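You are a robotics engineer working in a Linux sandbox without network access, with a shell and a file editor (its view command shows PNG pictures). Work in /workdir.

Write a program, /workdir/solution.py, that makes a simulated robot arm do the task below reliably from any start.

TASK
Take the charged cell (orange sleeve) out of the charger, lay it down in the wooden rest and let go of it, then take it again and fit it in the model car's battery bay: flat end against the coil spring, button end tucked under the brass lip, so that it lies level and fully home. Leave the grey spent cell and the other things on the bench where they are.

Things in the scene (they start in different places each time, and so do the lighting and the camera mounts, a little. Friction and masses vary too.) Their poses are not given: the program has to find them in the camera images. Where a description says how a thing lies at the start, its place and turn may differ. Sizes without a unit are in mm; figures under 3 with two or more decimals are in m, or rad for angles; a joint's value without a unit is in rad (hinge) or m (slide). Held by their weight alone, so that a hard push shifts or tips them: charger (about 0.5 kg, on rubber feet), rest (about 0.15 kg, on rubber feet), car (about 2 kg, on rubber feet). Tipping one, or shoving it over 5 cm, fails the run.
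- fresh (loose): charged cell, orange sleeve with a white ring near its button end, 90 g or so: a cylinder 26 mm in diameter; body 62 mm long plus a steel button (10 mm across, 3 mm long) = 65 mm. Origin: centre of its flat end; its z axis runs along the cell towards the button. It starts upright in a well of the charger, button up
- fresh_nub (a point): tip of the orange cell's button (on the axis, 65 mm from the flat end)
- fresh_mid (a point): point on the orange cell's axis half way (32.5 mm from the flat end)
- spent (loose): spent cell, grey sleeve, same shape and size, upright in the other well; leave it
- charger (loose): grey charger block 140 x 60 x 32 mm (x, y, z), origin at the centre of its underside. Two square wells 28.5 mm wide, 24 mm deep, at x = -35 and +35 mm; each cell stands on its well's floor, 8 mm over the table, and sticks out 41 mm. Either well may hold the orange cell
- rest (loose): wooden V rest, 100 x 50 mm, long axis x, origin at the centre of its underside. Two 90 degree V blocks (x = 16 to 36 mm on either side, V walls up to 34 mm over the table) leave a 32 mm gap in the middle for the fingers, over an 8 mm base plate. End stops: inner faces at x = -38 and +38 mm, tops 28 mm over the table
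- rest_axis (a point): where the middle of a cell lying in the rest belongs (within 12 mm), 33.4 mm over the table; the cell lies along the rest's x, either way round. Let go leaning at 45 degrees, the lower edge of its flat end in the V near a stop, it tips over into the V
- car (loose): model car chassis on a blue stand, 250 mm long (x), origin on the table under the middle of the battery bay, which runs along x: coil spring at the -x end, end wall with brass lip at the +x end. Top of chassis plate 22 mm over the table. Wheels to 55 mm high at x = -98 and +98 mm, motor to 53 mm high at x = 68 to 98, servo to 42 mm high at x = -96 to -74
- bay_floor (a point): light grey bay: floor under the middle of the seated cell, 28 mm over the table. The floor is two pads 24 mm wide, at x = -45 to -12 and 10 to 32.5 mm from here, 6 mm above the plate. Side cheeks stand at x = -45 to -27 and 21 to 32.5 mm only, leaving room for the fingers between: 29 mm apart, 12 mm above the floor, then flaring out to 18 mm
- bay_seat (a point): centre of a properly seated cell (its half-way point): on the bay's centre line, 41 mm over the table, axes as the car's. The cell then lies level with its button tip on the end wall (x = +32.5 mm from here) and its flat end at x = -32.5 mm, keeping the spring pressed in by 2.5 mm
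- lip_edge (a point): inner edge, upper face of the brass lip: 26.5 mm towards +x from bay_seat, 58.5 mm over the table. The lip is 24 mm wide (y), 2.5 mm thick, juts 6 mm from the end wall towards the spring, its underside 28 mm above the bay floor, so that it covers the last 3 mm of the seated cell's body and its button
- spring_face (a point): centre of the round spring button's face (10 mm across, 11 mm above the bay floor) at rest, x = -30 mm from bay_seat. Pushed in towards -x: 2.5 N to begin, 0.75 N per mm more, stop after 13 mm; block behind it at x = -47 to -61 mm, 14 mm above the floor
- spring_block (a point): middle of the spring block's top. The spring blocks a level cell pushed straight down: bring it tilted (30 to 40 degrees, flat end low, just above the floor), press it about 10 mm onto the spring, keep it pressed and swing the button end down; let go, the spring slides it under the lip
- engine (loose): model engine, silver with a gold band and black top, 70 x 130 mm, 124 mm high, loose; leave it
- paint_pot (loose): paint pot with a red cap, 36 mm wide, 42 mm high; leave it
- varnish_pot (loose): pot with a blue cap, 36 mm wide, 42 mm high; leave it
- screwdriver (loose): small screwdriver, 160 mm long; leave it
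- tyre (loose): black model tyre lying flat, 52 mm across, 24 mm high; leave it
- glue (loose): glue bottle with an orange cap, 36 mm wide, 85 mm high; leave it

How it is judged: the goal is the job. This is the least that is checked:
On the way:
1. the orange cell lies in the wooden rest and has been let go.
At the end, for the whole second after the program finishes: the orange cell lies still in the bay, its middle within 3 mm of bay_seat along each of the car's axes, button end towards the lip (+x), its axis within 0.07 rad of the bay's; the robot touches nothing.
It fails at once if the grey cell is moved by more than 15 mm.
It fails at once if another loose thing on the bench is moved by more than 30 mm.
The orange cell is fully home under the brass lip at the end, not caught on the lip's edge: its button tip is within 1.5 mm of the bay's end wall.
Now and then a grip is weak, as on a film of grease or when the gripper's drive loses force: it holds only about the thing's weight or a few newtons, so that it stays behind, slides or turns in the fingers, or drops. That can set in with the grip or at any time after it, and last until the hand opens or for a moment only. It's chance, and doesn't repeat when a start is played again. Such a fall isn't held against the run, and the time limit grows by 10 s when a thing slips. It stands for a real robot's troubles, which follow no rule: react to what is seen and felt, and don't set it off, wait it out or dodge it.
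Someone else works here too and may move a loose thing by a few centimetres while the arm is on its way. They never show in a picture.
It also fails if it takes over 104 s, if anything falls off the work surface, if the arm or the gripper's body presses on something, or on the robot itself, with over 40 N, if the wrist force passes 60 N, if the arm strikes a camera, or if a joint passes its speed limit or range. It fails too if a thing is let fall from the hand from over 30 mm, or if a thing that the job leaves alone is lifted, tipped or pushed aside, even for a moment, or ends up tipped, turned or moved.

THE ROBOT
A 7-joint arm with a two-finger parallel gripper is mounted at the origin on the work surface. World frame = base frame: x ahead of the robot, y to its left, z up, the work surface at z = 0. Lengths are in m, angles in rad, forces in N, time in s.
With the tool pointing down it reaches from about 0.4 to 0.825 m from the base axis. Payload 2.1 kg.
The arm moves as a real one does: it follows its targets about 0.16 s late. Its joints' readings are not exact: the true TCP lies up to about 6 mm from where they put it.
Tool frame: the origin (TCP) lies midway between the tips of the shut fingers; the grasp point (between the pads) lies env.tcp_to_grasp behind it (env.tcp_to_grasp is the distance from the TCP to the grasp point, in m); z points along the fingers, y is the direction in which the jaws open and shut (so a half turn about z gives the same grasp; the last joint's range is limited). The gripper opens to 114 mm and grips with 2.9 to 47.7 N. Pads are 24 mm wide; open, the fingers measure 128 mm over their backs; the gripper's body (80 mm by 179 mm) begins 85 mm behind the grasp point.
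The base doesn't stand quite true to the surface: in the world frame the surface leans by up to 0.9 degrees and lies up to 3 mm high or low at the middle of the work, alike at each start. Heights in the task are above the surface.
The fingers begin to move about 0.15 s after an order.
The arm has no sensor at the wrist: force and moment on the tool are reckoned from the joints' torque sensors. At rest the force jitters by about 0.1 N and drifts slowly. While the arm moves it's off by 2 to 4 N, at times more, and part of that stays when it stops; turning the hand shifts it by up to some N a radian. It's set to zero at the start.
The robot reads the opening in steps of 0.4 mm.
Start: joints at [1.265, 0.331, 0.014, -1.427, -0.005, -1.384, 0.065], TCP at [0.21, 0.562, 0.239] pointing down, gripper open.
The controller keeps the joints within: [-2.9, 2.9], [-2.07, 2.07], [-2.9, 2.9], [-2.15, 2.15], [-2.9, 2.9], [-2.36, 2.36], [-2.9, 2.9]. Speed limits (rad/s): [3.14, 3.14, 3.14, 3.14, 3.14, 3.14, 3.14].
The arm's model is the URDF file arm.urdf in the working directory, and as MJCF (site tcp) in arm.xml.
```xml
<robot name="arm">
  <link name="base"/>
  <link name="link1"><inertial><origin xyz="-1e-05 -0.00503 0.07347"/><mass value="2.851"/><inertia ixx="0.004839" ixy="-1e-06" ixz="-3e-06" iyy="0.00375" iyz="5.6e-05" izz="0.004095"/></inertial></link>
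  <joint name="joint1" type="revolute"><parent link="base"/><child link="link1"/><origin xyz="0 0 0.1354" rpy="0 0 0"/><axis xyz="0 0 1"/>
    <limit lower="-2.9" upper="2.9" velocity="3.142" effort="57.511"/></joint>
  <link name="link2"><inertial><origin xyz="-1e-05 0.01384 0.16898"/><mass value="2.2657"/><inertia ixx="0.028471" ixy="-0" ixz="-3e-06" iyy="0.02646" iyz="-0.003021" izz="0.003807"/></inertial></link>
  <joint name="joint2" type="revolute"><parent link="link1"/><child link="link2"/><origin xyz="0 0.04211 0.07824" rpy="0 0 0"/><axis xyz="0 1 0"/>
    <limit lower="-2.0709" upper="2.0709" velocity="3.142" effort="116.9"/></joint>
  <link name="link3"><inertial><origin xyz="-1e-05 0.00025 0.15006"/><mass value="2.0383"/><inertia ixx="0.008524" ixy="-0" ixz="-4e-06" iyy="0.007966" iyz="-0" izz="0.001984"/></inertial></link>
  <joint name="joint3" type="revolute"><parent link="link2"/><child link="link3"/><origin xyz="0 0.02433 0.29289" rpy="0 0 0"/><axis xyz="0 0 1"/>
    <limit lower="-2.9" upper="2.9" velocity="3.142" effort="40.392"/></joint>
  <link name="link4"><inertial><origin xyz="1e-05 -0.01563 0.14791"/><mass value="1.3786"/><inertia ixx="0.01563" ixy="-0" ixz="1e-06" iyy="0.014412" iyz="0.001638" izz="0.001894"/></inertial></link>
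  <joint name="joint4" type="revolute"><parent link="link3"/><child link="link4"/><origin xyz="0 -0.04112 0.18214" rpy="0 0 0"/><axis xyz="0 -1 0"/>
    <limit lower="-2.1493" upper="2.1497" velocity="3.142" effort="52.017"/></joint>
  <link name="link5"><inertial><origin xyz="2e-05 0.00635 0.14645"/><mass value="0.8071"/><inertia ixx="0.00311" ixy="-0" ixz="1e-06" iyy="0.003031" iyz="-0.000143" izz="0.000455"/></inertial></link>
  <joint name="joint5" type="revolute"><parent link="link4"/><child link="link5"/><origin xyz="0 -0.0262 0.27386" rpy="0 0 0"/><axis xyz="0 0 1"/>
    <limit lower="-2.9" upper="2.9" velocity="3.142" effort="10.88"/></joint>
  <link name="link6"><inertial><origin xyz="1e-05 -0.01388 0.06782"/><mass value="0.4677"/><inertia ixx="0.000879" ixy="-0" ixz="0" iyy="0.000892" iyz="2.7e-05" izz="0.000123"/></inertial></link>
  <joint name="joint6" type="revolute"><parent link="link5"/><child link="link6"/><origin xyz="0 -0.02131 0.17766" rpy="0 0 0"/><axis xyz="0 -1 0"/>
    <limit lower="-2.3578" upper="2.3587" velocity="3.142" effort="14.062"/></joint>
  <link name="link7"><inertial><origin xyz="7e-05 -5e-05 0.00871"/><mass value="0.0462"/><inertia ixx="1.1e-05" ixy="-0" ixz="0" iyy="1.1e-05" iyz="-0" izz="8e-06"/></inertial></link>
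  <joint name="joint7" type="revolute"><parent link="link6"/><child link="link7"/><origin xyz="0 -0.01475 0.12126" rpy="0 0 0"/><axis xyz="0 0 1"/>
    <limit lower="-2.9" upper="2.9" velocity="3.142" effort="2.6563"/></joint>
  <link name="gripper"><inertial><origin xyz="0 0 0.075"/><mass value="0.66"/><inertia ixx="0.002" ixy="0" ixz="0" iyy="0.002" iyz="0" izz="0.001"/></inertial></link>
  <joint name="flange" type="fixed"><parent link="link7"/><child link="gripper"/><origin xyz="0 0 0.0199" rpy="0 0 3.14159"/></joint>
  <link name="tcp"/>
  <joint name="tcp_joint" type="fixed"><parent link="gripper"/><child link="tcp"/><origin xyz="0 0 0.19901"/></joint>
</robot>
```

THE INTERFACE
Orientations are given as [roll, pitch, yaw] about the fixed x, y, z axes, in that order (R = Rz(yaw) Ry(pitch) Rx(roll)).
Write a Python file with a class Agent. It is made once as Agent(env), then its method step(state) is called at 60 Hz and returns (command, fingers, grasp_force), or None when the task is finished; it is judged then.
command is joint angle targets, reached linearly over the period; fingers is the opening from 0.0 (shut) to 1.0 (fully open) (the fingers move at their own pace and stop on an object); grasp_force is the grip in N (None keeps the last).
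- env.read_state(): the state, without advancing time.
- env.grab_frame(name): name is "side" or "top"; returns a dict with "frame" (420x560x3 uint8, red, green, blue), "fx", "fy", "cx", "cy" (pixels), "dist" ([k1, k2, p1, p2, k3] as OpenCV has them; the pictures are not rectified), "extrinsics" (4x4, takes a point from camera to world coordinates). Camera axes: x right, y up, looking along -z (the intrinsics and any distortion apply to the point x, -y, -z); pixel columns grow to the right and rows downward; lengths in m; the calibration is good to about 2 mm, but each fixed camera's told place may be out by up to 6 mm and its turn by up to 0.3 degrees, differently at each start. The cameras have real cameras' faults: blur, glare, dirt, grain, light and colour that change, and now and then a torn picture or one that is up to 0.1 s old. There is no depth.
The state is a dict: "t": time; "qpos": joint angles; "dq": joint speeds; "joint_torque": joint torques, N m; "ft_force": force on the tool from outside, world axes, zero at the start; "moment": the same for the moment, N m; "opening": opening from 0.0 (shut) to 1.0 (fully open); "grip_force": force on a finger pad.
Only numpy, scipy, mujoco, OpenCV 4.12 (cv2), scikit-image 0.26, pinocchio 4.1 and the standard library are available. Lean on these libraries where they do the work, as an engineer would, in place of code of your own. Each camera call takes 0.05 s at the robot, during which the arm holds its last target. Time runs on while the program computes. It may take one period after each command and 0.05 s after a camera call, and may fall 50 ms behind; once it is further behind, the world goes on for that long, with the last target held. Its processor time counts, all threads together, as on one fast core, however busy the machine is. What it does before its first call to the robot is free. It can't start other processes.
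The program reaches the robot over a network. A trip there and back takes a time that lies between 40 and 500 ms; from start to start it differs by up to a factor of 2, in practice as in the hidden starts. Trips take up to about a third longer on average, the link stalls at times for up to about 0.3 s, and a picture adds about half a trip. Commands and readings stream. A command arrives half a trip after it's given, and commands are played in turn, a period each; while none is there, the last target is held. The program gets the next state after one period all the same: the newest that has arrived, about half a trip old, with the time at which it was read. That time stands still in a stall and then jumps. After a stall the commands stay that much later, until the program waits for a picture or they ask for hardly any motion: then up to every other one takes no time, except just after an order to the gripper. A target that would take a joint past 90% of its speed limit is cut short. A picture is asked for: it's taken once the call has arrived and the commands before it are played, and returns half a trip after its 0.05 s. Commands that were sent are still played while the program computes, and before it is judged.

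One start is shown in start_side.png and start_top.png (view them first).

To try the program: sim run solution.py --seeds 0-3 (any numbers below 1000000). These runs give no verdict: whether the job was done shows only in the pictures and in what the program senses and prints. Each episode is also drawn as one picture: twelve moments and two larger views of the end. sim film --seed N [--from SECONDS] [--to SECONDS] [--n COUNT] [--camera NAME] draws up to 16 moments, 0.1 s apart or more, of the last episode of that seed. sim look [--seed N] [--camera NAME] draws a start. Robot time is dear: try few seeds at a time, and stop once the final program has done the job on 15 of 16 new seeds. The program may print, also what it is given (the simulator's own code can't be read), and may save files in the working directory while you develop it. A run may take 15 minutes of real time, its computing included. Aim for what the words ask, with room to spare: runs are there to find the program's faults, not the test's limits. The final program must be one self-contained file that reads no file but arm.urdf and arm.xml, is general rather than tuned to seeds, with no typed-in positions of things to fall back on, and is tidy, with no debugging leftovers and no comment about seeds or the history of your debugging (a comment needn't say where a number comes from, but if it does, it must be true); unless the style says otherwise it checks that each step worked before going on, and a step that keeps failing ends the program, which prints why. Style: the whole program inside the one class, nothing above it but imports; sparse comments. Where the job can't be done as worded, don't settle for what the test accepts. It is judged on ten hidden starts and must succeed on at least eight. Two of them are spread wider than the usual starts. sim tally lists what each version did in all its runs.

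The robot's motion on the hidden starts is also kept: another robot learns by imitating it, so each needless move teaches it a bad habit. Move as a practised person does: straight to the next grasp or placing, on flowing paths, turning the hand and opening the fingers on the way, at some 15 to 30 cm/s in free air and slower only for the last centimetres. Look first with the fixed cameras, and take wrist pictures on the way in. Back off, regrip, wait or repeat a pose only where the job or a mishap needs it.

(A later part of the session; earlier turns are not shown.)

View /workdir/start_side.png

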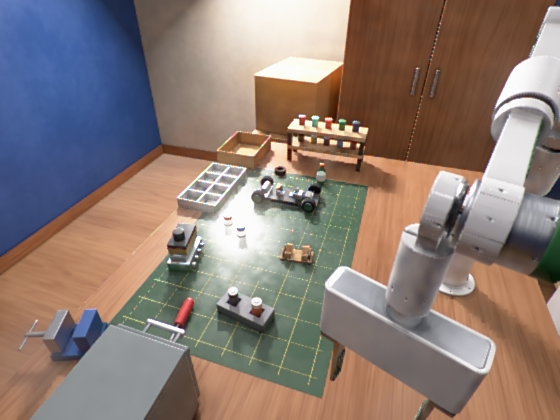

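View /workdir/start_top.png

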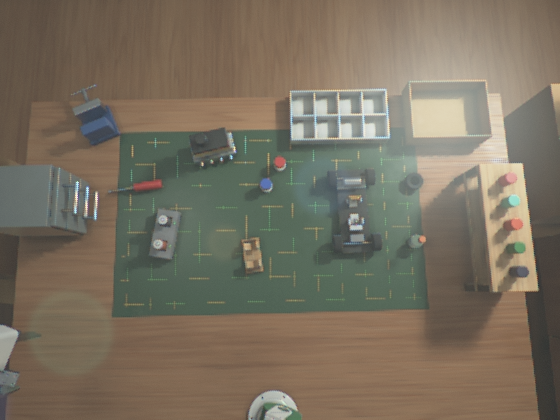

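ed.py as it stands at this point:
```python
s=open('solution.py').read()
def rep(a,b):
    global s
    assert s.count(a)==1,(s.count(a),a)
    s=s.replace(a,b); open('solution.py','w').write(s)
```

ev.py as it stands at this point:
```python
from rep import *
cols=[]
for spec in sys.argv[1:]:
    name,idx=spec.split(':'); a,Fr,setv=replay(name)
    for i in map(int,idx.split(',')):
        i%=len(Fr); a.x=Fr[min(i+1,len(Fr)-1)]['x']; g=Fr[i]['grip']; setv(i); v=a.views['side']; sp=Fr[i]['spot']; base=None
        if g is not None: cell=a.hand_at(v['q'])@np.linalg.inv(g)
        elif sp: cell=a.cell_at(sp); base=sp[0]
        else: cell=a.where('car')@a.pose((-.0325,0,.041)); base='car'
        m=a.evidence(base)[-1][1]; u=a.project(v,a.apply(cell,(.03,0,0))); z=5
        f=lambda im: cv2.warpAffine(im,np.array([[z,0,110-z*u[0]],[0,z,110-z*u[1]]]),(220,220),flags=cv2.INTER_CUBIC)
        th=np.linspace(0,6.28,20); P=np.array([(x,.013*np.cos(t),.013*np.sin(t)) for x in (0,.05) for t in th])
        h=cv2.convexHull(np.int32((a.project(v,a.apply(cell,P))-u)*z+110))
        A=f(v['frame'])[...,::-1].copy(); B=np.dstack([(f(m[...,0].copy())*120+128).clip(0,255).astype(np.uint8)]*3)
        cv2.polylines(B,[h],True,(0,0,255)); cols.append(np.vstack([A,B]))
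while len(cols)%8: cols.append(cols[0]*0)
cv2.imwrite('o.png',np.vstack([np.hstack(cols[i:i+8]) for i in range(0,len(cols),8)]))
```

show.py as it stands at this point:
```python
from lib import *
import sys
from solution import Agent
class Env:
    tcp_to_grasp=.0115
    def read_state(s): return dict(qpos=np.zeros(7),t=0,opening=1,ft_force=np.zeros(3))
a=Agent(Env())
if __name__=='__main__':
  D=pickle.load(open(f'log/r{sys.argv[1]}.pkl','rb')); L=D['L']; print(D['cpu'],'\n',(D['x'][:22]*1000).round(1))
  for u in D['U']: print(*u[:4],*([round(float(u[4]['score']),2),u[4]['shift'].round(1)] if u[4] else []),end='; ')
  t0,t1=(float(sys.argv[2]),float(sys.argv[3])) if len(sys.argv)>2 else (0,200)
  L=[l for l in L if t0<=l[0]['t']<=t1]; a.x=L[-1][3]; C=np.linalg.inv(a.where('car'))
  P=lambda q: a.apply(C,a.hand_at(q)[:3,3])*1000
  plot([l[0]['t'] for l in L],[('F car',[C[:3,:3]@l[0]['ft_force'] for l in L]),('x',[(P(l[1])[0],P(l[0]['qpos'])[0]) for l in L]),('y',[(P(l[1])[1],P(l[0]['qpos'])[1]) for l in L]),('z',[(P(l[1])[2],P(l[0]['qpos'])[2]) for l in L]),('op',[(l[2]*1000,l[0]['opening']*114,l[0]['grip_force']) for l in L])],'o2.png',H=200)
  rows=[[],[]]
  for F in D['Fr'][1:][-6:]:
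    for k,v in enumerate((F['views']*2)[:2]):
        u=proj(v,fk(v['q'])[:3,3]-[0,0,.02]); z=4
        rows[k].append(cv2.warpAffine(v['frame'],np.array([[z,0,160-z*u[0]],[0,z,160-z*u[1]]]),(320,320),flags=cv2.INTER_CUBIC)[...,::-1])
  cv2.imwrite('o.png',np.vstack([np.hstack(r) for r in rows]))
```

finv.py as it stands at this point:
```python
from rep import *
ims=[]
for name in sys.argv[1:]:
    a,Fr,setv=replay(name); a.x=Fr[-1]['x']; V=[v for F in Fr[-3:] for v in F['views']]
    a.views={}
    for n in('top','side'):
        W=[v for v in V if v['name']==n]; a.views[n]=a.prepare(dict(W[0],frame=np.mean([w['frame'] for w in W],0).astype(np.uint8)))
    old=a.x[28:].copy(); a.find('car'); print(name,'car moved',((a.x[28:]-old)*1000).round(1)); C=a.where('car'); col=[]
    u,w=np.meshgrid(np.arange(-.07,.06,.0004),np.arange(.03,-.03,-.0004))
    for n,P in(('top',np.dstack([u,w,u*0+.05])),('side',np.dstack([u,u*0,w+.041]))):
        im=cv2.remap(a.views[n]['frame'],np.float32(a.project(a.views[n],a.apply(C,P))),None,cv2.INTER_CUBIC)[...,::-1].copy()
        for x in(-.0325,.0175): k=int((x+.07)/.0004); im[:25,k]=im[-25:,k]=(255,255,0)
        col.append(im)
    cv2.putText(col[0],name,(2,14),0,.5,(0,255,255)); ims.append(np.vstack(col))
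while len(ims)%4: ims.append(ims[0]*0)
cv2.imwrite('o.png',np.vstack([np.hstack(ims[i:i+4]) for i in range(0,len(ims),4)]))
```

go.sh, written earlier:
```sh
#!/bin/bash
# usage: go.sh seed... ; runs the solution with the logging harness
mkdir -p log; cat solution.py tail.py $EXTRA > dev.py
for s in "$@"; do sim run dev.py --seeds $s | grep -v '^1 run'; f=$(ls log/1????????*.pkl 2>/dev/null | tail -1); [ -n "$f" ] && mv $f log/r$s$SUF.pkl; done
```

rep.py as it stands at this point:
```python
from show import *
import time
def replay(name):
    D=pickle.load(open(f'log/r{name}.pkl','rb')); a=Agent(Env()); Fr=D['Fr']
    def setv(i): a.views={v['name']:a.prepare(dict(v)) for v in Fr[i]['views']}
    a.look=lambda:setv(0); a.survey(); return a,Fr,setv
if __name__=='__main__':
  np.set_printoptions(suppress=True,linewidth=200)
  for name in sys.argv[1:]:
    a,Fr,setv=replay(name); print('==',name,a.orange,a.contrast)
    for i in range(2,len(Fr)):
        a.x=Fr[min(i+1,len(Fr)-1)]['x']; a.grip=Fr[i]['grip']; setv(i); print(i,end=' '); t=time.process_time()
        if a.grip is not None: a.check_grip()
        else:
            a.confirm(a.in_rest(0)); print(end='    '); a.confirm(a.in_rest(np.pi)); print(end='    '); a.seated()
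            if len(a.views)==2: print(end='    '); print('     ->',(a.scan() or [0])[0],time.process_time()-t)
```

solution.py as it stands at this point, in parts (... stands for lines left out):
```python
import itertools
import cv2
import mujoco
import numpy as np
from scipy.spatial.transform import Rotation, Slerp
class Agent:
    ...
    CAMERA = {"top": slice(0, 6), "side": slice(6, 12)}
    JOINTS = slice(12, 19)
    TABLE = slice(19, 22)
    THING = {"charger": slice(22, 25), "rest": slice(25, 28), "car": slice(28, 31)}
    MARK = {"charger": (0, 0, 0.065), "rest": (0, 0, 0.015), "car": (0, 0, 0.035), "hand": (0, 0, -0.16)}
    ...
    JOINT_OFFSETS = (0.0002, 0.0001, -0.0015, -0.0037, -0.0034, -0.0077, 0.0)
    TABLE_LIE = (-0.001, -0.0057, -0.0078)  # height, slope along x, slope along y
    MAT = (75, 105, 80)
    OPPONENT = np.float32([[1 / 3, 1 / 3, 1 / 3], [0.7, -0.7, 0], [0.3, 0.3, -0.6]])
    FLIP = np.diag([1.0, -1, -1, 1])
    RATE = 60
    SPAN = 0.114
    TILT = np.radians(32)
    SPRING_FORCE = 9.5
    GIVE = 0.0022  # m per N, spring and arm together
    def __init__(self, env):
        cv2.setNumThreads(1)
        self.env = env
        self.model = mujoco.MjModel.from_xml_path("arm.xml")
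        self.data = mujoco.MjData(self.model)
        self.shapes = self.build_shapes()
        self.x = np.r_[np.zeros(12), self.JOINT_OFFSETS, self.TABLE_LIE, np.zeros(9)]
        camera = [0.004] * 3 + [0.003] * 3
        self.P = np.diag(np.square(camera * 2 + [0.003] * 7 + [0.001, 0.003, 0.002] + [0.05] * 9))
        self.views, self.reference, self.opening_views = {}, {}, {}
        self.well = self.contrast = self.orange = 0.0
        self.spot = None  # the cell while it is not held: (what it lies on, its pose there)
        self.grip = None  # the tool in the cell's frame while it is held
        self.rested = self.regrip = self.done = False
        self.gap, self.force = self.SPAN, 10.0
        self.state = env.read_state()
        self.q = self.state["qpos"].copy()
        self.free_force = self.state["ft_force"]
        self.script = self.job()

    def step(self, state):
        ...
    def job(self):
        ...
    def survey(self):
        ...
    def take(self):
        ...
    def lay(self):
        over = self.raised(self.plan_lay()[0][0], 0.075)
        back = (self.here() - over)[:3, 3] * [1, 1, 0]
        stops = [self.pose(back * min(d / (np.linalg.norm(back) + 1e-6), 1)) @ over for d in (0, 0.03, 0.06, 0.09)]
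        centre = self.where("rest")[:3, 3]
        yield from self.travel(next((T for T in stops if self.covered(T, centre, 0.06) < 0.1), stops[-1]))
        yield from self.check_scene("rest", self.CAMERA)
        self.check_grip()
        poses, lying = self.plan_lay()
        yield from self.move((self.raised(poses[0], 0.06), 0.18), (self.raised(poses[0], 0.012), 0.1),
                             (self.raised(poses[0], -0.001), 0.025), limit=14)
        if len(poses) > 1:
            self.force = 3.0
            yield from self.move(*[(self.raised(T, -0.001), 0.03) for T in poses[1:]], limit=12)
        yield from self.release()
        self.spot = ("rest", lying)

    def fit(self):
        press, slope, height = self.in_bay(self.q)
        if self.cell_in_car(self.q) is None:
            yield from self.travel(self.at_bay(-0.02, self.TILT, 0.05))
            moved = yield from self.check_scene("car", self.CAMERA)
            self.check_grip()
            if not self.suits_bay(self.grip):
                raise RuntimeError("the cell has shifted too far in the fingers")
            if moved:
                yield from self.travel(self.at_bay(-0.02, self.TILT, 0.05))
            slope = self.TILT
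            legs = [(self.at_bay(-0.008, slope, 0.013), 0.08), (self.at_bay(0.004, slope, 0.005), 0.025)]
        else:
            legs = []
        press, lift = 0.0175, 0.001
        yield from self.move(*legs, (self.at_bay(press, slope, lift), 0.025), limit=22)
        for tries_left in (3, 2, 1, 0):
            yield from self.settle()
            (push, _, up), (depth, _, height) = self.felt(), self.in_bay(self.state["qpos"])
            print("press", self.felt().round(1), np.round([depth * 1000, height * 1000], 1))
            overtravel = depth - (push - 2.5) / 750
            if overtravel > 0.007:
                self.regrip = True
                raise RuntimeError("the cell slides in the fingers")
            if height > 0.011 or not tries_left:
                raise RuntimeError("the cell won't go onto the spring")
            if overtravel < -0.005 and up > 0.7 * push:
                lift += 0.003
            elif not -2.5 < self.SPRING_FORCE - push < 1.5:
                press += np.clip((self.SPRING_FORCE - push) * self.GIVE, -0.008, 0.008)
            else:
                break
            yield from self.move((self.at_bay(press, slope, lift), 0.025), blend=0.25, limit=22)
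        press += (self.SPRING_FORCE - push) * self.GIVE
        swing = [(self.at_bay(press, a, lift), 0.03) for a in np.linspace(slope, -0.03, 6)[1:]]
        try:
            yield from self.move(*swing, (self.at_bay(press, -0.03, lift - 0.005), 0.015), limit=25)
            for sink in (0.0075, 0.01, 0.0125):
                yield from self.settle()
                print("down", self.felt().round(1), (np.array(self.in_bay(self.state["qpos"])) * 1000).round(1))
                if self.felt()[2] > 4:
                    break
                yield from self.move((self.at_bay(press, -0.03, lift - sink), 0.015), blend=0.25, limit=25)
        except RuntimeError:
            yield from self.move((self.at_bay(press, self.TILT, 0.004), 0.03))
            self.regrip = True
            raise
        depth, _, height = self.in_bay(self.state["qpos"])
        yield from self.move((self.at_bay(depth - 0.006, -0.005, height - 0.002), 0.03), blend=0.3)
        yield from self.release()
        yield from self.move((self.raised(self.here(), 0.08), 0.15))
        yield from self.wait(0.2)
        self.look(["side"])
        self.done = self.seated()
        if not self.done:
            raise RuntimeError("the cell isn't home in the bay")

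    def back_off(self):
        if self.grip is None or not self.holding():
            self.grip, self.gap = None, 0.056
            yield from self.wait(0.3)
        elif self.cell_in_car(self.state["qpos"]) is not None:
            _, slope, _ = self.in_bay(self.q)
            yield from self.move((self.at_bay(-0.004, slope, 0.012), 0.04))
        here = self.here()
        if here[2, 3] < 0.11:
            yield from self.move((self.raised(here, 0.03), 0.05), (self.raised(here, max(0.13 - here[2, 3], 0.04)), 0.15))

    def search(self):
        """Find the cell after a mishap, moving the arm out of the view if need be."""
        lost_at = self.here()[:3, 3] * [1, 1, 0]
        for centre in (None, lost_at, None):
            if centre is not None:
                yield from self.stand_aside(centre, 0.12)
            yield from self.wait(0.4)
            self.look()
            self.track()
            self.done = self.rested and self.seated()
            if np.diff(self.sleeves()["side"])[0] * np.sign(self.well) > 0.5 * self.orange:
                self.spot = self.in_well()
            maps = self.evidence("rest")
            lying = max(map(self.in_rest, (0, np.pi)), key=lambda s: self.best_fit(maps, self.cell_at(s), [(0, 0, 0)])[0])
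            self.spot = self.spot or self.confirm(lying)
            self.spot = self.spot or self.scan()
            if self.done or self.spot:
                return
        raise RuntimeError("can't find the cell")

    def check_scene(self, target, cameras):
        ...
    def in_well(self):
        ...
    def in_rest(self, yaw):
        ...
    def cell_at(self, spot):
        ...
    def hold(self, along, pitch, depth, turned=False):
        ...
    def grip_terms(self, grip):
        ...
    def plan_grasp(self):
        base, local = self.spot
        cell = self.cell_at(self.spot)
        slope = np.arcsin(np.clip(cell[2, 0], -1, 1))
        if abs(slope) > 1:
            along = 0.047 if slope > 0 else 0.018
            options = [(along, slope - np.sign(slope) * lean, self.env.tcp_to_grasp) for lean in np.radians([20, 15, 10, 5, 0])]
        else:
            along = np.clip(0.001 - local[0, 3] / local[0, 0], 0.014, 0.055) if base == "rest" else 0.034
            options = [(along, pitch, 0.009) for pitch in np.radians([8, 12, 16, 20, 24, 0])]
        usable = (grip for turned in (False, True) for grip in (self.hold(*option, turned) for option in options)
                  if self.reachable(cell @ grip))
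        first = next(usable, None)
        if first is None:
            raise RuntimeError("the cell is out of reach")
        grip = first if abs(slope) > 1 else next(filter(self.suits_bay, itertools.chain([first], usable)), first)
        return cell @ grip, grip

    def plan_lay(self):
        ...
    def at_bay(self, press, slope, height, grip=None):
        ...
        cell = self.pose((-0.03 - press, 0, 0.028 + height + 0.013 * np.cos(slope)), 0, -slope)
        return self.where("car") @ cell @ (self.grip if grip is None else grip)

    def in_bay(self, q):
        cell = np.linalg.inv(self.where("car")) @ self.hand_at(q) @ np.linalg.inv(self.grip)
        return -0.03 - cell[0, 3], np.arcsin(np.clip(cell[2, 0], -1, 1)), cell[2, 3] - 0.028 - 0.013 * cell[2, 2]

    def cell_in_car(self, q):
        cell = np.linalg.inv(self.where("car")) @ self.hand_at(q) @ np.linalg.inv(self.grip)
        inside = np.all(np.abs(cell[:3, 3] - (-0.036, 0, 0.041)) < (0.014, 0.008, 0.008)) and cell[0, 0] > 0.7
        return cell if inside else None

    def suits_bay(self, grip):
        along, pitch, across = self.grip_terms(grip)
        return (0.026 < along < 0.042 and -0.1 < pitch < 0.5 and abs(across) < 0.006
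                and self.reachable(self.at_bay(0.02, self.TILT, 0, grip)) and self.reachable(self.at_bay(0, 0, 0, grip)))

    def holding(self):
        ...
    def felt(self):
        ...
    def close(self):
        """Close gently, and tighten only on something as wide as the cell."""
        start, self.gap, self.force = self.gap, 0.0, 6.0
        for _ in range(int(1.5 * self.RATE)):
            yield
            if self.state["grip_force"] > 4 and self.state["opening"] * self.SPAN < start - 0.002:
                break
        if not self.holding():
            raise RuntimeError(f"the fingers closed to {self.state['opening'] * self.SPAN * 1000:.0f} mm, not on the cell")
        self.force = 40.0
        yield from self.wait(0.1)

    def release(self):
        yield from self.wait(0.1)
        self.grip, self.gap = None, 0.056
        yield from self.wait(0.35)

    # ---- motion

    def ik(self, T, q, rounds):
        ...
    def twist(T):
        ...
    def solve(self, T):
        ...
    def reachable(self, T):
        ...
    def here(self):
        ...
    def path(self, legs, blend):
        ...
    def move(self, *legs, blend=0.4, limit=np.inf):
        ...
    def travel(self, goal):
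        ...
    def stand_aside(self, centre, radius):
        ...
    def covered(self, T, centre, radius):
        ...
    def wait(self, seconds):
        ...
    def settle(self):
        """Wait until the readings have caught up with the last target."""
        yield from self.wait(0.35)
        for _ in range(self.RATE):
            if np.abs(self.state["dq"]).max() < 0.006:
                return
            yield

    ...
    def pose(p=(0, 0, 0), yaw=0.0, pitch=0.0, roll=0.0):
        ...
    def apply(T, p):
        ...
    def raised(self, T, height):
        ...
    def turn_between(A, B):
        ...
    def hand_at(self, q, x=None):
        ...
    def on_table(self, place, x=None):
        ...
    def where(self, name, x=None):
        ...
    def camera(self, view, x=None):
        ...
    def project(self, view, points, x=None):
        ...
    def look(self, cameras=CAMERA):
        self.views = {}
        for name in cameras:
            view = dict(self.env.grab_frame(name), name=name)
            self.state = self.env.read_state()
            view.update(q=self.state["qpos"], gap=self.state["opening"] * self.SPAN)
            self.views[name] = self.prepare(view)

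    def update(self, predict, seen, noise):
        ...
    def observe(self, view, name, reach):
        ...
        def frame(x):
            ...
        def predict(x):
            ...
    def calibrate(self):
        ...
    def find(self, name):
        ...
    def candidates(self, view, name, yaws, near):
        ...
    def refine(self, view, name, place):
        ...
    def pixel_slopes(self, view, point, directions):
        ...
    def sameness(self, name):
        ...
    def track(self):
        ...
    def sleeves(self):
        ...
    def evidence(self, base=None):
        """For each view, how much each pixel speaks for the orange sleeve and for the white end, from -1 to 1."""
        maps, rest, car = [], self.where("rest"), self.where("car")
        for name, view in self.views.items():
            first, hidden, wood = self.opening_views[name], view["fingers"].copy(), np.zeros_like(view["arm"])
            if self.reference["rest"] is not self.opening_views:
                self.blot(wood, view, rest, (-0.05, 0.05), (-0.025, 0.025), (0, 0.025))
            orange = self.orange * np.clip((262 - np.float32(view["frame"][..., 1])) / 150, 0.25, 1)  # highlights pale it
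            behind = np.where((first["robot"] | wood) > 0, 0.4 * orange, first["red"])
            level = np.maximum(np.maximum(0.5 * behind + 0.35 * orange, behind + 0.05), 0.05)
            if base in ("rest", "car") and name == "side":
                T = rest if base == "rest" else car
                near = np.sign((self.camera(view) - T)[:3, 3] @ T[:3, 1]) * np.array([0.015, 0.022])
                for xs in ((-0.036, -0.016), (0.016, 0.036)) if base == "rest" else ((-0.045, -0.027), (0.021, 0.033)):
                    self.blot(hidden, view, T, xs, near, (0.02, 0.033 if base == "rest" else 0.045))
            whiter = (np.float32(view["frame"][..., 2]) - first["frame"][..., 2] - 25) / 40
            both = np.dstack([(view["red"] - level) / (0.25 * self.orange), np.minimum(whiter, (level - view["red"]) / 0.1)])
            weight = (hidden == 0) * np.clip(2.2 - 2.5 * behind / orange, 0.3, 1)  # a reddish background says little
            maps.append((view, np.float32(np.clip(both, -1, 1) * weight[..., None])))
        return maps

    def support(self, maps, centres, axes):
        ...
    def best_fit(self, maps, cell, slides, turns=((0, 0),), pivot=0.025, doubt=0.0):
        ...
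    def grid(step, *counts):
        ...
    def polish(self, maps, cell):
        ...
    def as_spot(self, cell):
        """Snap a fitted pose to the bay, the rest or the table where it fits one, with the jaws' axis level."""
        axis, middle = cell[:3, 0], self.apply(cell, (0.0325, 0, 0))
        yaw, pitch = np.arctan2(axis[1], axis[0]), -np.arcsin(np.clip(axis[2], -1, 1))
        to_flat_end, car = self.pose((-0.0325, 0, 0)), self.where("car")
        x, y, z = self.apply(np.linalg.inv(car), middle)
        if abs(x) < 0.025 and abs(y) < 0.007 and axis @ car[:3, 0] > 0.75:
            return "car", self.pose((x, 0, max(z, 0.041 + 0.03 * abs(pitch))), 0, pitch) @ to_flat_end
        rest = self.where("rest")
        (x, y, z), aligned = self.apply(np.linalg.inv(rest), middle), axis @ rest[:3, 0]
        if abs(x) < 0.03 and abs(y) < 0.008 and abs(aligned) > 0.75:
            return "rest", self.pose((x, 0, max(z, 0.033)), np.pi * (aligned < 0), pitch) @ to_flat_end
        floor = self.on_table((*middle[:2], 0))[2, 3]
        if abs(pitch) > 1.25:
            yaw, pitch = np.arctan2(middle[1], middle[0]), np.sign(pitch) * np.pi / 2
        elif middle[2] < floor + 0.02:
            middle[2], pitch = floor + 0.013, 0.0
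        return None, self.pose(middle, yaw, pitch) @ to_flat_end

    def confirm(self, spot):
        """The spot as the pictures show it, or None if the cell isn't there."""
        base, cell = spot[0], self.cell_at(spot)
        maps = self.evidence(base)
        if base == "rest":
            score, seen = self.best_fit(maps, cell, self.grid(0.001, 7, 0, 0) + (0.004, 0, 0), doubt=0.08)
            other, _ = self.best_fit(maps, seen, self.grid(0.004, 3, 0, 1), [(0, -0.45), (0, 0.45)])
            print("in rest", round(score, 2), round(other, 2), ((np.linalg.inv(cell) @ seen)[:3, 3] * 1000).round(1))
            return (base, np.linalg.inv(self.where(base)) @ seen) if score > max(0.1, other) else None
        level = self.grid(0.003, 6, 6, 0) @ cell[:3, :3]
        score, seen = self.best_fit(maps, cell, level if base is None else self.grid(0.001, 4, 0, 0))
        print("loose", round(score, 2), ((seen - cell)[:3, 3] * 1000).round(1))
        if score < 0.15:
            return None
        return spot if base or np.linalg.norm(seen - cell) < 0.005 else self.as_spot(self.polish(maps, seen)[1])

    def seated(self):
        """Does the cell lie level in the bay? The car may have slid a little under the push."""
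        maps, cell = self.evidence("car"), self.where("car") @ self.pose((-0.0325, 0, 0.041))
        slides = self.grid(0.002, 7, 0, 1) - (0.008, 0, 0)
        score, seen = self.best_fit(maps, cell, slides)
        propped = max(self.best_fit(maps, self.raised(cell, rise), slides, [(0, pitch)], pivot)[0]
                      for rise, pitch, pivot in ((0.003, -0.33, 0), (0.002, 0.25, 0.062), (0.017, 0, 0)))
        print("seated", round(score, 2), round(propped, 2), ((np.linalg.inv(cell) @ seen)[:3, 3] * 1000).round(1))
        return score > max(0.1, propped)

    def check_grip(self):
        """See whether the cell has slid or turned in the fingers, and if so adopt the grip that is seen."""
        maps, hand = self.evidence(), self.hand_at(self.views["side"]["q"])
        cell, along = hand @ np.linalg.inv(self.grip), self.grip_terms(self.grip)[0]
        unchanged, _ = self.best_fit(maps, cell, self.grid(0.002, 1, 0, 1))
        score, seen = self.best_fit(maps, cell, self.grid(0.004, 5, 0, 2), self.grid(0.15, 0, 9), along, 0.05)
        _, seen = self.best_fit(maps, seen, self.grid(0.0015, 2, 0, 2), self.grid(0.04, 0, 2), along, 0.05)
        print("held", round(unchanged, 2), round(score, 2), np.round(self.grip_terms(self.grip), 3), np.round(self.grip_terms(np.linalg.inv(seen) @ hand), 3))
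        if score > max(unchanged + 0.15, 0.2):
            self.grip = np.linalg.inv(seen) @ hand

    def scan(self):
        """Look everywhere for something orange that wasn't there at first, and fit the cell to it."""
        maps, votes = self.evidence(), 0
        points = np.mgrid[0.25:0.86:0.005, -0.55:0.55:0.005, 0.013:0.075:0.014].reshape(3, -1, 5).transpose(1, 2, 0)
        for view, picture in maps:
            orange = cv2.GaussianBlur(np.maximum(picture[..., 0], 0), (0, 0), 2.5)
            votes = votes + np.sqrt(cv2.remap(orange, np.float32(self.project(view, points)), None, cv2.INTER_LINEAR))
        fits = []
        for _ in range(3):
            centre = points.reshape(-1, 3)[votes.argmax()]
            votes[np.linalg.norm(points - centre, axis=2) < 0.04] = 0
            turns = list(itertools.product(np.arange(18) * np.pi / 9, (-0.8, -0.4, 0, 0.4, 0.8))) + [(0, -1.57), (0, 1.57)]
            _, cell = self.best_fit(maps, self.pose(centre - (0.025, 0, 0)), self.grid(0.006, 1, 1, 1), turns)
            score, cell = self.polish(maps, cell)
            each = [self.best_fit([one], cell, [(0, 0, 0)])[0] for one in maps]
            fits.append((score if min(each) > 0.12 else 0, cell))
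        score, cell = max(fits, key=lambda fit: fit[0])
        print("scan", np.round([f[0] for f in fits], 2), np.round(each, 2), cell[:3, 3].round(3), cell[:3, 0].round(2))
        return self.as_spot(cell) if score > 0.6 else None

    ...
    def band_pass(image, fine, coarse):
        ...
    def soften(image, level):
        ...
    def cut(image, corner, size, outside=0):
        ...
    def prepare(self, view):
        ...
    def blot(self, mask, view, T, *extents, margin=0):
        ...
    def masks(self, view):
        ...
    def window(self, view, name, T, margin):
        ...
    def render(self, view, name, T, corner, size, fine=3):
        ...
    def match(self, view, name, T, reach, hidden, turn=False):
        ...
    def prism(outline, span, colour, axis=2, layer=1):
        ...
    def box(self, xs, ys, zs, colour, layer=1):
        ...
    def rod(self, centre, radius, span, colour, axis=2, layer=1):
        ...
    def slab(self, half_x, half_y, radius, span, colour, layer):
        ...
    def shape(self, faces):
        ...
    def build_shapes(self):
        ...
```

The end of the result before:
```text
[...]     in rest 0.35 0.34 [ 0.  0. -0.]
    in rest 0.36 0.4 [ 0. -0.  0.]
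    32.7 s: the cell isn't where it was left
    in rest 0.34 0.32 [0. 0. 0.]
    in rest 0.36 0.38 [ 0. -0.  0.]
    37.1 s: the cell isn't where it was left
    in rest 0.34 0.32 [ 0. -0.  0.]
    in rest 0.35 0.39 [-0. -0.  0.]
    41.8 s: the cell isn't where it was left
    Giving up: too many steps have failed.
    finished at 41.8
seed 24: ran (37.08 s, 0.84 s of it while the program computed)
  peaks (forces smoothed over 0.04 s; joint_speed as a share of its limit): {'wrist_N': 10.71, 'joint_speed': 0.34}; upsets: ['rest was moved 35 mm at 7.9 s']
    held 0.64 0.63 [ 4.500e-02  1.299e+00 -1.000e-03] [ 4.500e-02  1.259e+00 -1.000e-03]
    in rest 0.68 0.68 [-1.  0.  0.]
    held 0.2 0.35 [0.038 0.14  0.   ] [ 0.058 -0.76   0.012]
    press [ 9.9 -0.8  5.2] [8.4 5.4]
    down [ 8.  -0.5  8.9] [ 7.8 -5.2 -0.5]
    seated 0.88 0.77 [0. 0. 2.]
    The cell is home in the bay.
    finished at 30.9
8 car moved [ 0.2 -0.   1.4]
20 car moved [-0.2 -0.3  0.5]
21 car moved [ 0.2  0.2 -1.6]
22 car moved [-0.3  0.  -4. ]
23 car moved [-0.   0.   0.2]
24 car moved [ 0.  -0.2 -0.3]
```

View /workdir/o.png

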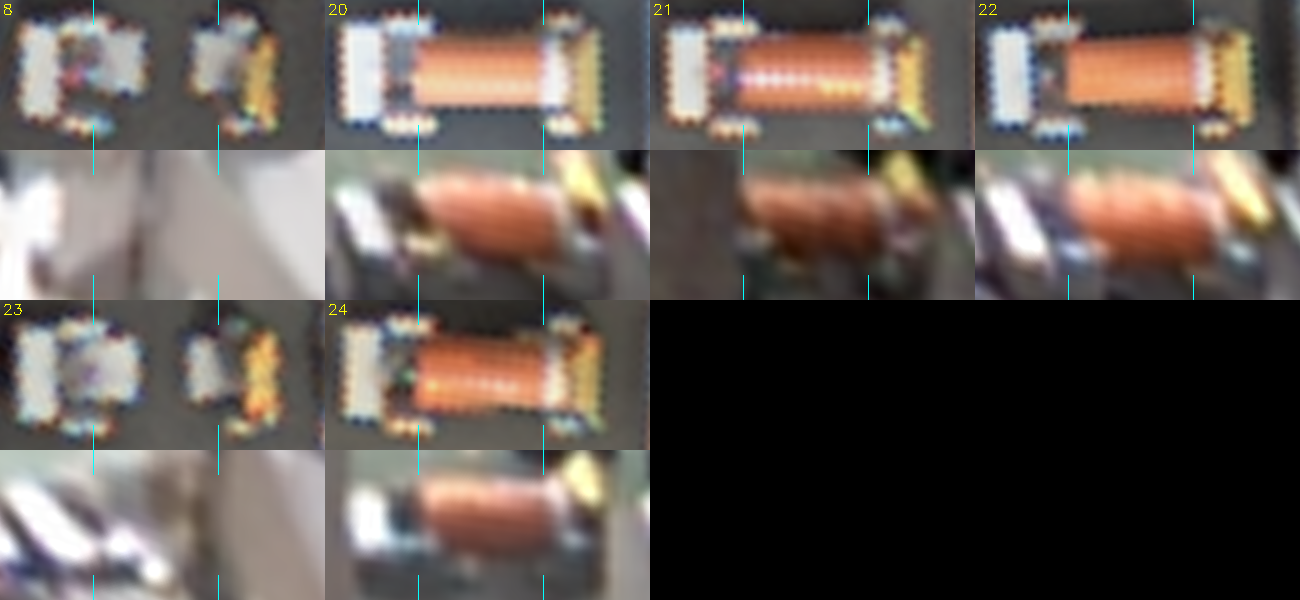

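```bash
cd /workdir; export OMP_NUM_THREADS=1 OPENBLAS_NUM_THREADS=1; python - <<'E'
from ed import *
rep("max(0.1, other)","max(0.1, other - 0.15)")
rep("self.spot = self.spot or self.scan()","self.spot = self.spot or self.scan(0.12 if attempt else 0.45)")
rep('''        for centre in (None, lost_at, None):
            if centre is not None:
                yield from self.stand_aside(centre, 0.12)
''','''        for attempt in range(3):
            if attempt:
                yield from self.stand_aside(lost_at if attempt == 1 else self.here()[:3, 3] * [1, 1, 0], 0.12)
''')
rep("def scan(self):","def scan(self, least):"); rep("min(each) > 0.12","min(each) > least")
rep('''            self.check_grip()
            if not self.suits_bay(self.grip):
                raise RuntimeError("the cell has shifted too far in the fingers")
''','''            if self.shifted_grip(0.3) is not None:
                self.regrip = True
                raise RuntimeError("the cell has shifted in the fingers")
''')
rep('''        self.check_grip()
''','''        shifted = self.shifted_grip(0.15)
        self.grip = self.grip if shifted is None else shifted
''')
rep('''    def check_grip(self):
        """See whether the cell has slid or turned in the fingers, and if so adopt the grip that is seen."""''','''    def shifted_grip(self, margin):
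        """The grip that is seen if the cell has slid or turned in the fingers, else None."""''')
rep('''        if score > max(unchanged + 0.15, 0.2):
            self.grip = np.linalg.inv(seen) @ hand
''','''        return np.linalg.inv(seen) @ hand if score > max(unchanged, 0.05) + margin else None
''')
rep('''                self.regrip = True
                raise RuntimeError("the cell slides''','''                self.grip, self.regrip = self.pose((-overtravel, 0, 0)) @ self.grip, True
                raise RuntimeError("the cell slides''')
E
sed -i 's/a.check_grip()/a.shifted_grip(.15)/; s/a.scan()/a.scan(.12)/' rep.py
python ev.py 24:2,3,4,5 23:2,3 22:2,3 ; cp o.png o3.png; python show.py 24 >/dev/null
```

View /workdir/o3.png

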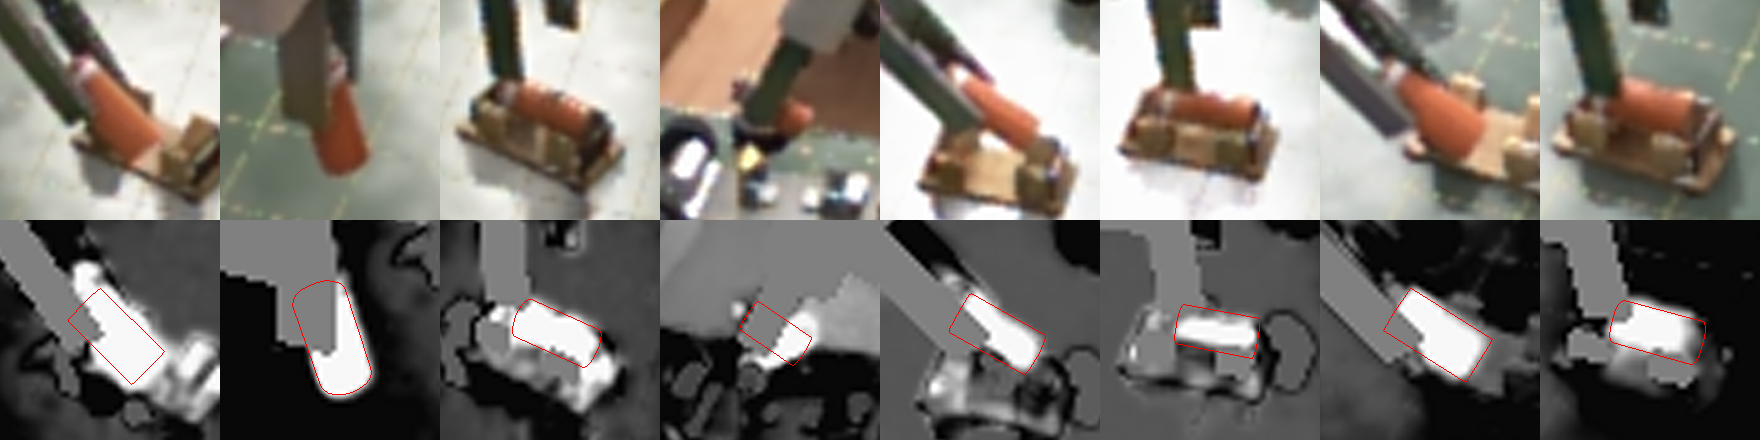

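```bash
cd /workdir; export OMP_NUM_THREADS=1 OPENBLAS_NUM_THREADS=1; python - <<'E'
from ed import *
rep('''            behind = np.where((first["robot"] | wood) > 0, 0.4 * orange, first["red"])
''','''            drift = np.median((view["red"] - first["red"])[::4, ::4])
            behind = np.where((first["robot"] | wood) > 0, 0.4 * orange, first["red"] + drift)
''')
E
cat > f1.py <<'E'

class Agent(Agent):
    MODE=0; used=False; weak=False
    def fit(s):
        if s.MODE==1 and not s.used: s.used=True; s.force=2.9
        yield from super().fit()
    def move(s,*l,**k):
        if s.MODE==2 and not s.used and k.get('limit')==25 and len(l)==6:
            s.used=True
            for i,_ in enumerate(super().move(*l,**k)):
                if i==15: s.force=2.9
                yield
        else: yield from super().move(*l,**k)
    def travel(s,g):
        if s.MODE>=3 and not s.used and s.grip is not None and s.rested:
            s.used=True; p=(s.where('rest')[:3,3]+s.where('car')[:3,3])/2; 
            T=s.pose((p[0]-.03,p[1]+.03,.016),{3:2.5,4:-1.2}[s.MODE])@s.pose((-.0325,0,0))@s.grip
            yield from super().travel(s.raised(T,.04)); yield from s.move((T,.05)); yield from s.release(); yield from s.move((s.raised(T,.11),.15))
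            raise RuntimeError('injected')
        yield from super().travel(g)
E
for m in 1:21 2:20 3:5 4:23; do sed "s/MODE=0/MODE=${m%:*}/" f1.py > f.py; SUF=f EXTRA="f.py fin.py" ./go.sh ${m#*:} | grep -v "printed"; done; python finv.py 21f 20f 5f 23f
```

View /workdir/o.png

```text
seed 21: ran (65.22 s, 1.03 s of it while the program computed)
  peaks (forces smoothed over 0.04 s; joint_speed as a share of its limit): {'wrist_N': 10.49, 'joint_speed': 0.44}
    held 0.73 0.73 [ 4.500e-02  1.212e+00 -1.000e-03] [ 4.500e-02  1.212e+00 -1.000e-03]
    in rest 0.58 0.58 [-1.  0.  0.]
    held 0.07 0.12 [0.037 0.14  0.   ] [ 0.034  0.1   -0.002]
    press [5.2 2.4 3.9] [13.6  3.7]
    21.4 s: the cell slides in the fingers
    held 0.22 0.23 [0.027 0.14  0.   ] [ 0.032  0.29  -0.006]
    in rest 0.6 0.62 [1. 0. 0.]
    held 0.09 0.2 [0.035 0.14  0.   ] [0.028 0.29  0.001]
    press [6.5 0.7 5.2] [12.2  4.3]
    press [9.1 0.2 4.8] [16.5  5.4]
    38.1 s: the cell slides in the fingers
    held 0.2 0.3 [0.028 0.14  0.   ] [ 0.039  0.18  -0.008]
    in rest 0.5 0.52 [3. 0. 0.]
    held 0.16 0.13 [0.033 0.14  0.   ] [ 0.032  0.14  -0.001]
    press [8.3 1.4 2.3] [10.4  5.1]
    down [7.6 0.7 5.1] [11.7 -3.7 -0.3]
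    seated 0.74 0.64 [ 0. -0.  2.]
    The cell is home in the bay.
    finished at 59.4
seed 21 drawn, picture: /workdir/pics/film_40_21.png
seed 20: ran (48.75 s, 1.08 s of it while the program computed)
  peaks (forces smoothed over 0.04 s; joint_speed as a share of its limit): {'wrist_N': 14.97, 'joint_speed': 0.36}; upsets: ['rest was moved 26 mm at 3.4 s']
    held 1.11 1.08 [ 0.045  1.561 -0.   ] [4.300e-02 1.521e+00 1.000e-03]
    in rest 0.52 0.51 [0. 0. 0.]
    held 0.16 0.18 [0.037 0.14  0.   ] [ 0.037  0.37  -0.01 ]
    press [8.2 0.7 3.1] [9.1 6.1]
    down [ 3.5 -0.3  6.2] [ 20.1 -23.9  -0.4]
    seated 0.3 0.75 [-4.  0.  2.]
    26.4 s: the cell isn't home in the bay
    seated 0.3 0.75 [-4.  0.  2.]
    in rest -1.43 -1.11 [-2. -0.  0.]
    scan [0 0 0] [0.   0.83] [ 0.611 -0.278  0.002] [ 0.83 -0.07  0.56]
    seated 1.04 1.54 [-4.  0.  2.]
    in rest -1.5 -1.17 [-2. -0.  0.]
    scan [1.68 1.02 0.62] [0.22 0.4 ] [ 0.586 -0.214  0.043] [ 0.88 -0.12  0.46]
    loose 0.77 [-0.9  0.  -0.5]
    press [ 7.3 -0.6  2.8] [9.9 4.9]
    press [ 8.3 -0.5  3.2] [12.9  6.2]
    down [ 8.2  0.7 10.8] [13.   2.4  3.9]
    seated 0.71 0.68 [-4. -0.  2.]
    The cell is home in the bay.
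    finished at 42.9
seed 20 drawn, picture: /workdir/pics/film_41_20.png
seed 5: ran (51.74 s, 0.9 s of it while the program computed)
  peaks (forces smoothed over 0.04 s; joint_speed as a share of its limit): {'wrist_N': 15.74, 'joint_speed': 0.4}
    held 0.5 0.5 [ 4.500e-02  1.212e+00 -1.000e-03] [4.600e-02 1.322e+00 1.000e-03]
    in rest 0.57 0.66 [1. 0. 0.]
    25.0 s: injected
    seated -1.58 -1.49 [-22.   0.  -2.]
    in rest -0.42 -0.29 [ 0. -0.  0.]
    scan [1.27 0.   0.  ] [0.42 0.01] [0.58  0.061 0.008] [-0.84  0.55  0.04]
    loose 0.7 [ 0. -3.  0.]
    held 0.05 0.05 [0.034 0.349 0.   ] [ 0.027  0.879 -0.005]
    press [6.4 0.  4.8] [9.7 4.7]
    press [ 8.8 -0.8  4.9] [13.8  5.8]
    down [ 6.9 -0.  13.8] [ 20.2 -11.8   0.5]
    seated 0.44 0.21 [-10.   0.  -2.]
    The cell is home in the bay.
    finished at 45.8
seed 5 drawn, picture: /workdir/pics/film_42_5.png
seed 23: ran (49.78 s, 1.17 s of it while the program computed)
  peaks (forces smoothed over 0.04 s; joint_speed as a share of its limit): {'wrist_N': 12.21, 'joint_speed': 0.41}; upsets: ['rest was moved 27 mm at 8.7 s']
    held 0.72 0.7 [ 4.500e-02  1.212e+00 -1.000e-03] [ 4.300e-02  1.102e+00 -1.000e-03]
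    in rest 0.34 0.37 [ 0.  0. -0.]
    21.7 s: injected
    seated -1.16 -1.18 [ 2. -0. -2.]
    in rest -1.56 -1.23 [ 0.  0. -0.]
    scan [0 0 0] [-0.01  0.29] [ 0.465 -0.082  0.018] [0.19 0.01 0.98]
    seated -1.5 -1.54 [-22.  -0.  -2.]
    in rest -1.43 -1.1 [-1.  0.  0.]
    scan [1.21 0.69 0.87] [0.57 0.3 ] [ 0.459 -0.079  0.007] [ 0.42 -0.89  0.16]
    loose 0.46 [0. 3. 0.]
    held 0.37 0.35 [0.034 0.14  0.   ] [ 0.034  0.14  -0.004]
    press [10.8 -0.6  5. ] [7.6 7.3]
    down [10.4  0.3  7.3] [ 7.1 -6.9  0.6]
    seated 0.64 0.49 [2. 0. 0.]
    The cell is home in the bay.
    finished at 43.4
seed 23 drawn, picture: /workdir/pics/film_43_23.png
21f car moved [ 0.2  0.2 -1.2]
20f car moved [-0.3 -0.4  1.1]
5f car moved [-11.2   0.   -8.6]
23f car moved [ 0.4 -0.4  0.1]
```

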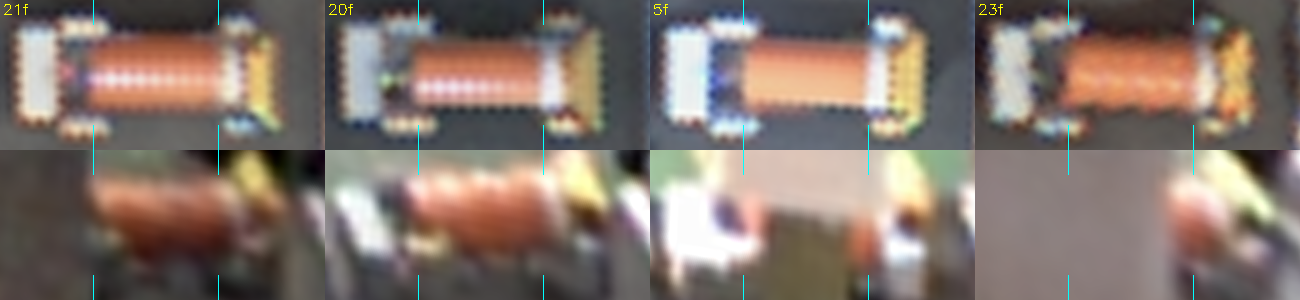

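```bash
cd /workdir; export OMP_NUM_THREADS=1 OPENBLAS_NUM_THREADS=1; python - <<'E'
from ed import *
i=s.index("    def fit(self):"); j=s.index("    def search(self):")
rep(s[i:j],'''    def fit(self):
        slope, approach = self.in_bay(self.q)[1], []
        if not self.inside_bay():
            yield from self.travel(self.at_bay(-0.02, self.TILT, 0.05))
            moved = yield from self.check_scene("car", self.CAMERA)
            if self.shifted_grip(0.3) is not None:
                self.regrip = True
                raise RuntimeError("the cell has shifted in the fingers")
            if moved:
                yield from self.travel(self.at_bay(-0.02, self.TILT, 0.05))
            slope = self.TILT
            approach = [(self.at_bay(-0.008, slope, 0.013), 0.08), (self.at_bay(0.004, slope, 0.005), 0.025)]
        press, lift = yield from self.press_spring(approach, slope)
        yield from self.swing_down(press, slope, lift)
        depth, _, height = self.in_bay(self.state["qpos"])
        yield from self.move((self.at_bay(depth - 0.006, -0.005, height - 0.0025), 0.03), blend=0.3)
        yield from self.release()
        yield from self.move((self.raised(self.here(), 0.08), 0.15))
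        yield from self.wait(0.2)
        self.look(["side"])
        self.done = self.seated()
        if not self.done:
            raise RuntimeError("the cell isn't home in the bay")

    def press_spring(self, approach, slope):
        """Press until the spring pushes back hard enough. The arm gives, so the target lies beyond the cell."""
        press, lift = 0.0175, 0.001
        yield from self.move(*approach, (self.at_bay(press, slope, lift), 0.025), limit=22)
        for _ in range(4):
            yield from self.settle()
            (push, _, up), (depth, _, height) = self.felt(), self.in_bay(self.state["qpos"])
            print("press", self.felt().round(1), np.round([depth * 1000, height * 1000], 1))
            overtravel, wanting = depth - (push - 2.5) / 750, self.SPRING_FORCE - push
            if overtravel > (0.007 if push < 5.5 else max(self.grip_terms(self.grip)[0] - 0.025, 0.005)):
                self.grip, self.regrip = self.pose((-overtravel, 0, 0)) @ self.grip, True
                raise RuntimeError("the cell slides in the fingers")
            if height > 0.011:
                break
            if overtravel < -0.005 and up > 0.7 * push:
                lift += 0.003
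            else:
                press += np.clip(wanting * self.GIVE, -0.008, 0.008)
                if -2.5 < wanting < 1.8:
                    return press, lift
            yield from self.move((self.at_bay(press, slope, lift), 0.025), blend=0.25, limit=22)
        raise RuntimeError("the cell won't go onto the spring")

    def swing_down(self, press, slope, lift):
        """Swing the button end in and press the cell onto the floor, easing the grip so that it lies level."""
        level = -0.03  # the spring's push tips the hand back by about this much
        try:
            swing = [(self.at_bay(press, a, lift), 0.03) for a in np.linspace(slope, level, 6)[1:]]
            yield from self.move(*swing, (self.at_bay(press, level, lift - 0.0065), 0.02), limit=27)
            self.force = 15.0
            for sink in (0.0085, 0.0105, 0.0125):
                yield from self.settle()
                print("down", self.felt().round(1), (np.array(self.in_bay(self.state["qpos"])) * 1000).round(1))
                if self.felt()[2] > (6 if self.in_bay(self.state["qpos"])[2] < 0.0025 else 15):
                    return
                yield from self.move((self.at_bay(press, level, lift - sink), 0.015), blend=0.25, limit=27)
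        except RuntimeError:
            if self.grip is not None:
                self.force, self.regrip = 40.0, True
                yield from self.move((self.at_bay(press, self.TILT, lift + 0.003), 0.03))
            raise

    def back_off(self):
        inside = self.grip is not None and self.inside_bay()
        if self.grip is None or not self.holding() or inside and self.in_bay(self.q)[1] < 0.3:
            yield from self.release()
        elif inside:
            yield from self.move((self.at_bay(-0.004, self.in_bay(self.q)[1], 0.012), 0.04))
        here = self.here()
        if here[2, 3] < 0.09:
            yield from self.move((self.raised(here, 0.03), 0.05), (self.raised(here, 0.125 - here[2, 3]), 0.15))

''')
i=s.index("    def cell_in_car(self"); j=s.index("    def suits_bay")
rep(s[i:j],'''    def inside_bay(self):
        cell = np.linalg.inv(self.where("car")) @ self.here() @ np.linalg.inv(self.grip)
        return np.all(np.abs(cell[:3, 3] - (-0.04, 0, 0.04)) < (0.022, 0.008, 0.01)) and cell[0, 0] > 0.7

''')
rep('''        yield from self.move((self.raised(poses[0], 0.06), 0.18), (self.raised(poses[0], 0.012), 0.1),
                             (self.raised(poses[0], -0.001), 0.025), limit=14)
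''','''        try:
            yield from self.move((self.raised(poses[0], 0.06), 0.18), (self.raised(poses[0], 0.012), 0.1),
                                 (self.raised(poses[0], -0.001), 0.025), limit=14)
        except RuntimeError:
            if self.grip is None or np.linalg.norm((self.here() - poses[0])[:3, 3]) > 0.012:
                raise  # anything nearer than that is just an early touch-down
''')
rep('''        if len(poses) > 1:
''','''        if len(poses) > 1:  # the cell hangs too steeply: let it pivot in a light grip
''')
rep('''        if abs(slope) > 1:
            along = 0.047 if slope > 0 else 0.018
            options = [(along, slope - np.sign(slope) * lean, self.env.tcp_to_grasp) for lean in np.radians([20, 15, 10, 5, 0])]
''','''        if slope > 1:
            options = [(0.047, slope - lean, self.env.tcp_to_grasp) for lean in np.radians([20, 15, 10, 5, 0, -8])]
''')
rep("first if abs(slope) > 1 else","first if slope > 1 else")
rep(" + [(0, -1.57), (0, 1.57)]"," + [(0, -np.pi / 2)]")
rep('''        if abs(pitch) > 1.25:
            yaw, pitch = np.arctan2(middle[1], middle[0]), np.sign(pitch) * np.pi / 2''','''        if pitch < -1.25:
            yaw, pitch = np.arctan2(middle[1], middle[0]), -np.pi / 2''')
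rep('''        start, self.gap, self.force = self.gap, 0.0, 6.0
        for _ in range(int(1.5 * self.RATE)):
            yield
            if self.state["grip_force"] > 4 and self.state["opening"] * self.SPAN < start - 0.002:
''','''        self.gap, self.force = 0.0, 6.0
        for _ in range(2 * self.RATE):
            yield
            if self.state["opening"] * self.SPAN < (0.028 if self.state["grip_force"] > 4 else 0.02):
''')
rep('''        yield from self.wait(0.35)
        for _ in range(self.RATE):
            if np.abs(self.state["dq"]).max() < 0.006:
''','''        due = self.state["t"] + self.trip + 0.2
        for _ in range(2 * self.RATE):
            if self.state["t"] > due and np.abs(self.state["dq"]).max() < 0.006:
''')
rep('''            view = dict(self.env.grab_frame(name), name=name)
            self.state = self.env.read_state()
''','''            asked, view = self.state["t"], dict(self.env.grab_frame(name), name=name)
            self.state = self.env.read_state()
            self.trip = np.clip((self.state["t"] - asked - 0.05) / 1.5, 0.04, 0.7)
''')
rep("self.gap, self.force = self.SPAN, 10.0","self.gap, self.force, self.trip = self.SPAN, 10.0, 0.0")
rep("score > max(0.1, propped)","score > max(0.1, propped - 0.1)")
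E
cat > sweep.py <<'E'
from show import *
rng=np.random.default_rng(0); from collections import Counter; C=Counter(); worst=0
for k in range(150):
    a.x[22:]=[rng.uniform(.35,.66),rng.uniform(.14,.45),rng.uniform(-1.5,1.5),rng.uniform(.39,.56),rng.uniform(-.08,.24),rng.uniform(-.7,.7),rng.uniform(.43,.64),rng.uniform(-.4,-.1),rng.uniform(-.6,.6)]
    a.well=rng.choice([-.035,.035]); a.q=np.array([1.2652,.3347,.0173,-1.4273,0,-1.3803,.0664]); a.grip=None; a.state['opening']=.228
    def run(g):
        e=0;v=0
        for _ in g: v=max(v,np.abs(a.q-run.q).max()*60); run.q=a.q
        return v
    run.q=a.q; st='charger'
    try:
        a.spot=a.in_well(); T,g=a.plan_grasp(); v=[run(a.travel(T))]; e=[np.linalg.norm(a.here()-T)]; a.grip=g; st='lay'
        P,l=a.plan_lay(); v+=[run(a.travel(P[0]))]; e+=[np.linalg.norm(a.here()-P[0])]; a.grip=None; a.spot=('rest',l); st='rest'
        T,g=a.plan_grasp(); v+=[run(a.travel(T))]; a.grip=g
        if not a.suits_bay(g): raise RuntimeError('bay')
        T=a.at_bay(.018,a.TILT,0); v+=[run(a.travel(T))]; e+=[np.linalg.norm(a.here()-T)]
        if max(v)>2 or max(e)>.002 or g[1,1]>0: print(a.x[22:].round(2),np.round(v,1),np.round(e,3),g[1,1].round())
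        C['ok']+=1
    except RuntimeError as x: C[st,str(x)]+=1; print(st,x,a.x[22:].round(2))
print(C)
E
python sweep.py
```

```text
[ 0.48  0.15 -1.13  0.5   0.13  0.16  0.51 -0.1   0.58] [0.6 1.3 1.4 2.1] [0. 0. 0.] -1.0
rest bay [ 0.57  0.43 -1.16  0.51  0.22  0.66  0.43 -0.14  0.58]
rest bay [ 0.52  0.28  1.29  0.4   0.15  0.16  0.44 -0.18 -0.58]
[ 0.43  0.21  1.16  0.43 -0.04 -0.3   0.55 -0.23  0.37] [0.5 0.9 1.3 2.1] [0. 0. 0.] -1.0
rest bay [ 0.53  0.29 -0.73  0.4  -0.07  0.11  0.47 -0.11 -0.47]
rest bay [ 0.63  0.19 -1.05  0.41 -0.06  0.05  0.46 -0.16 -0.57]
rest bay [ 0.53  0.34 -0.9   0.4   0.24  0.44  0.46 -0.15 -0.29]
rest bay [ 0.45  0.19  1.48  0.55  0.01  0.44  0.45 -0.13  0.33]
[ 0.45  0.31  0.89  0.46 -0.07 -0.44  0.45 -0.3   0.22] [0.6 0.8 1.3 2.3] [0. 0. 0.] -1.0
[ 0.49  0.4  -0.53  0.5   0.09 -0.6   0.5  -0.23  0.57] [0.5 0.9 1.1 2.2] [0. 0. 0.] -1.0
rest bay [ 0.46  0.15  1.45  0.4  -0.07 -0.4   0.46 -0.16 -0.42]
Counter({'ok': 143, ('rest', 'bay'): 7})
```

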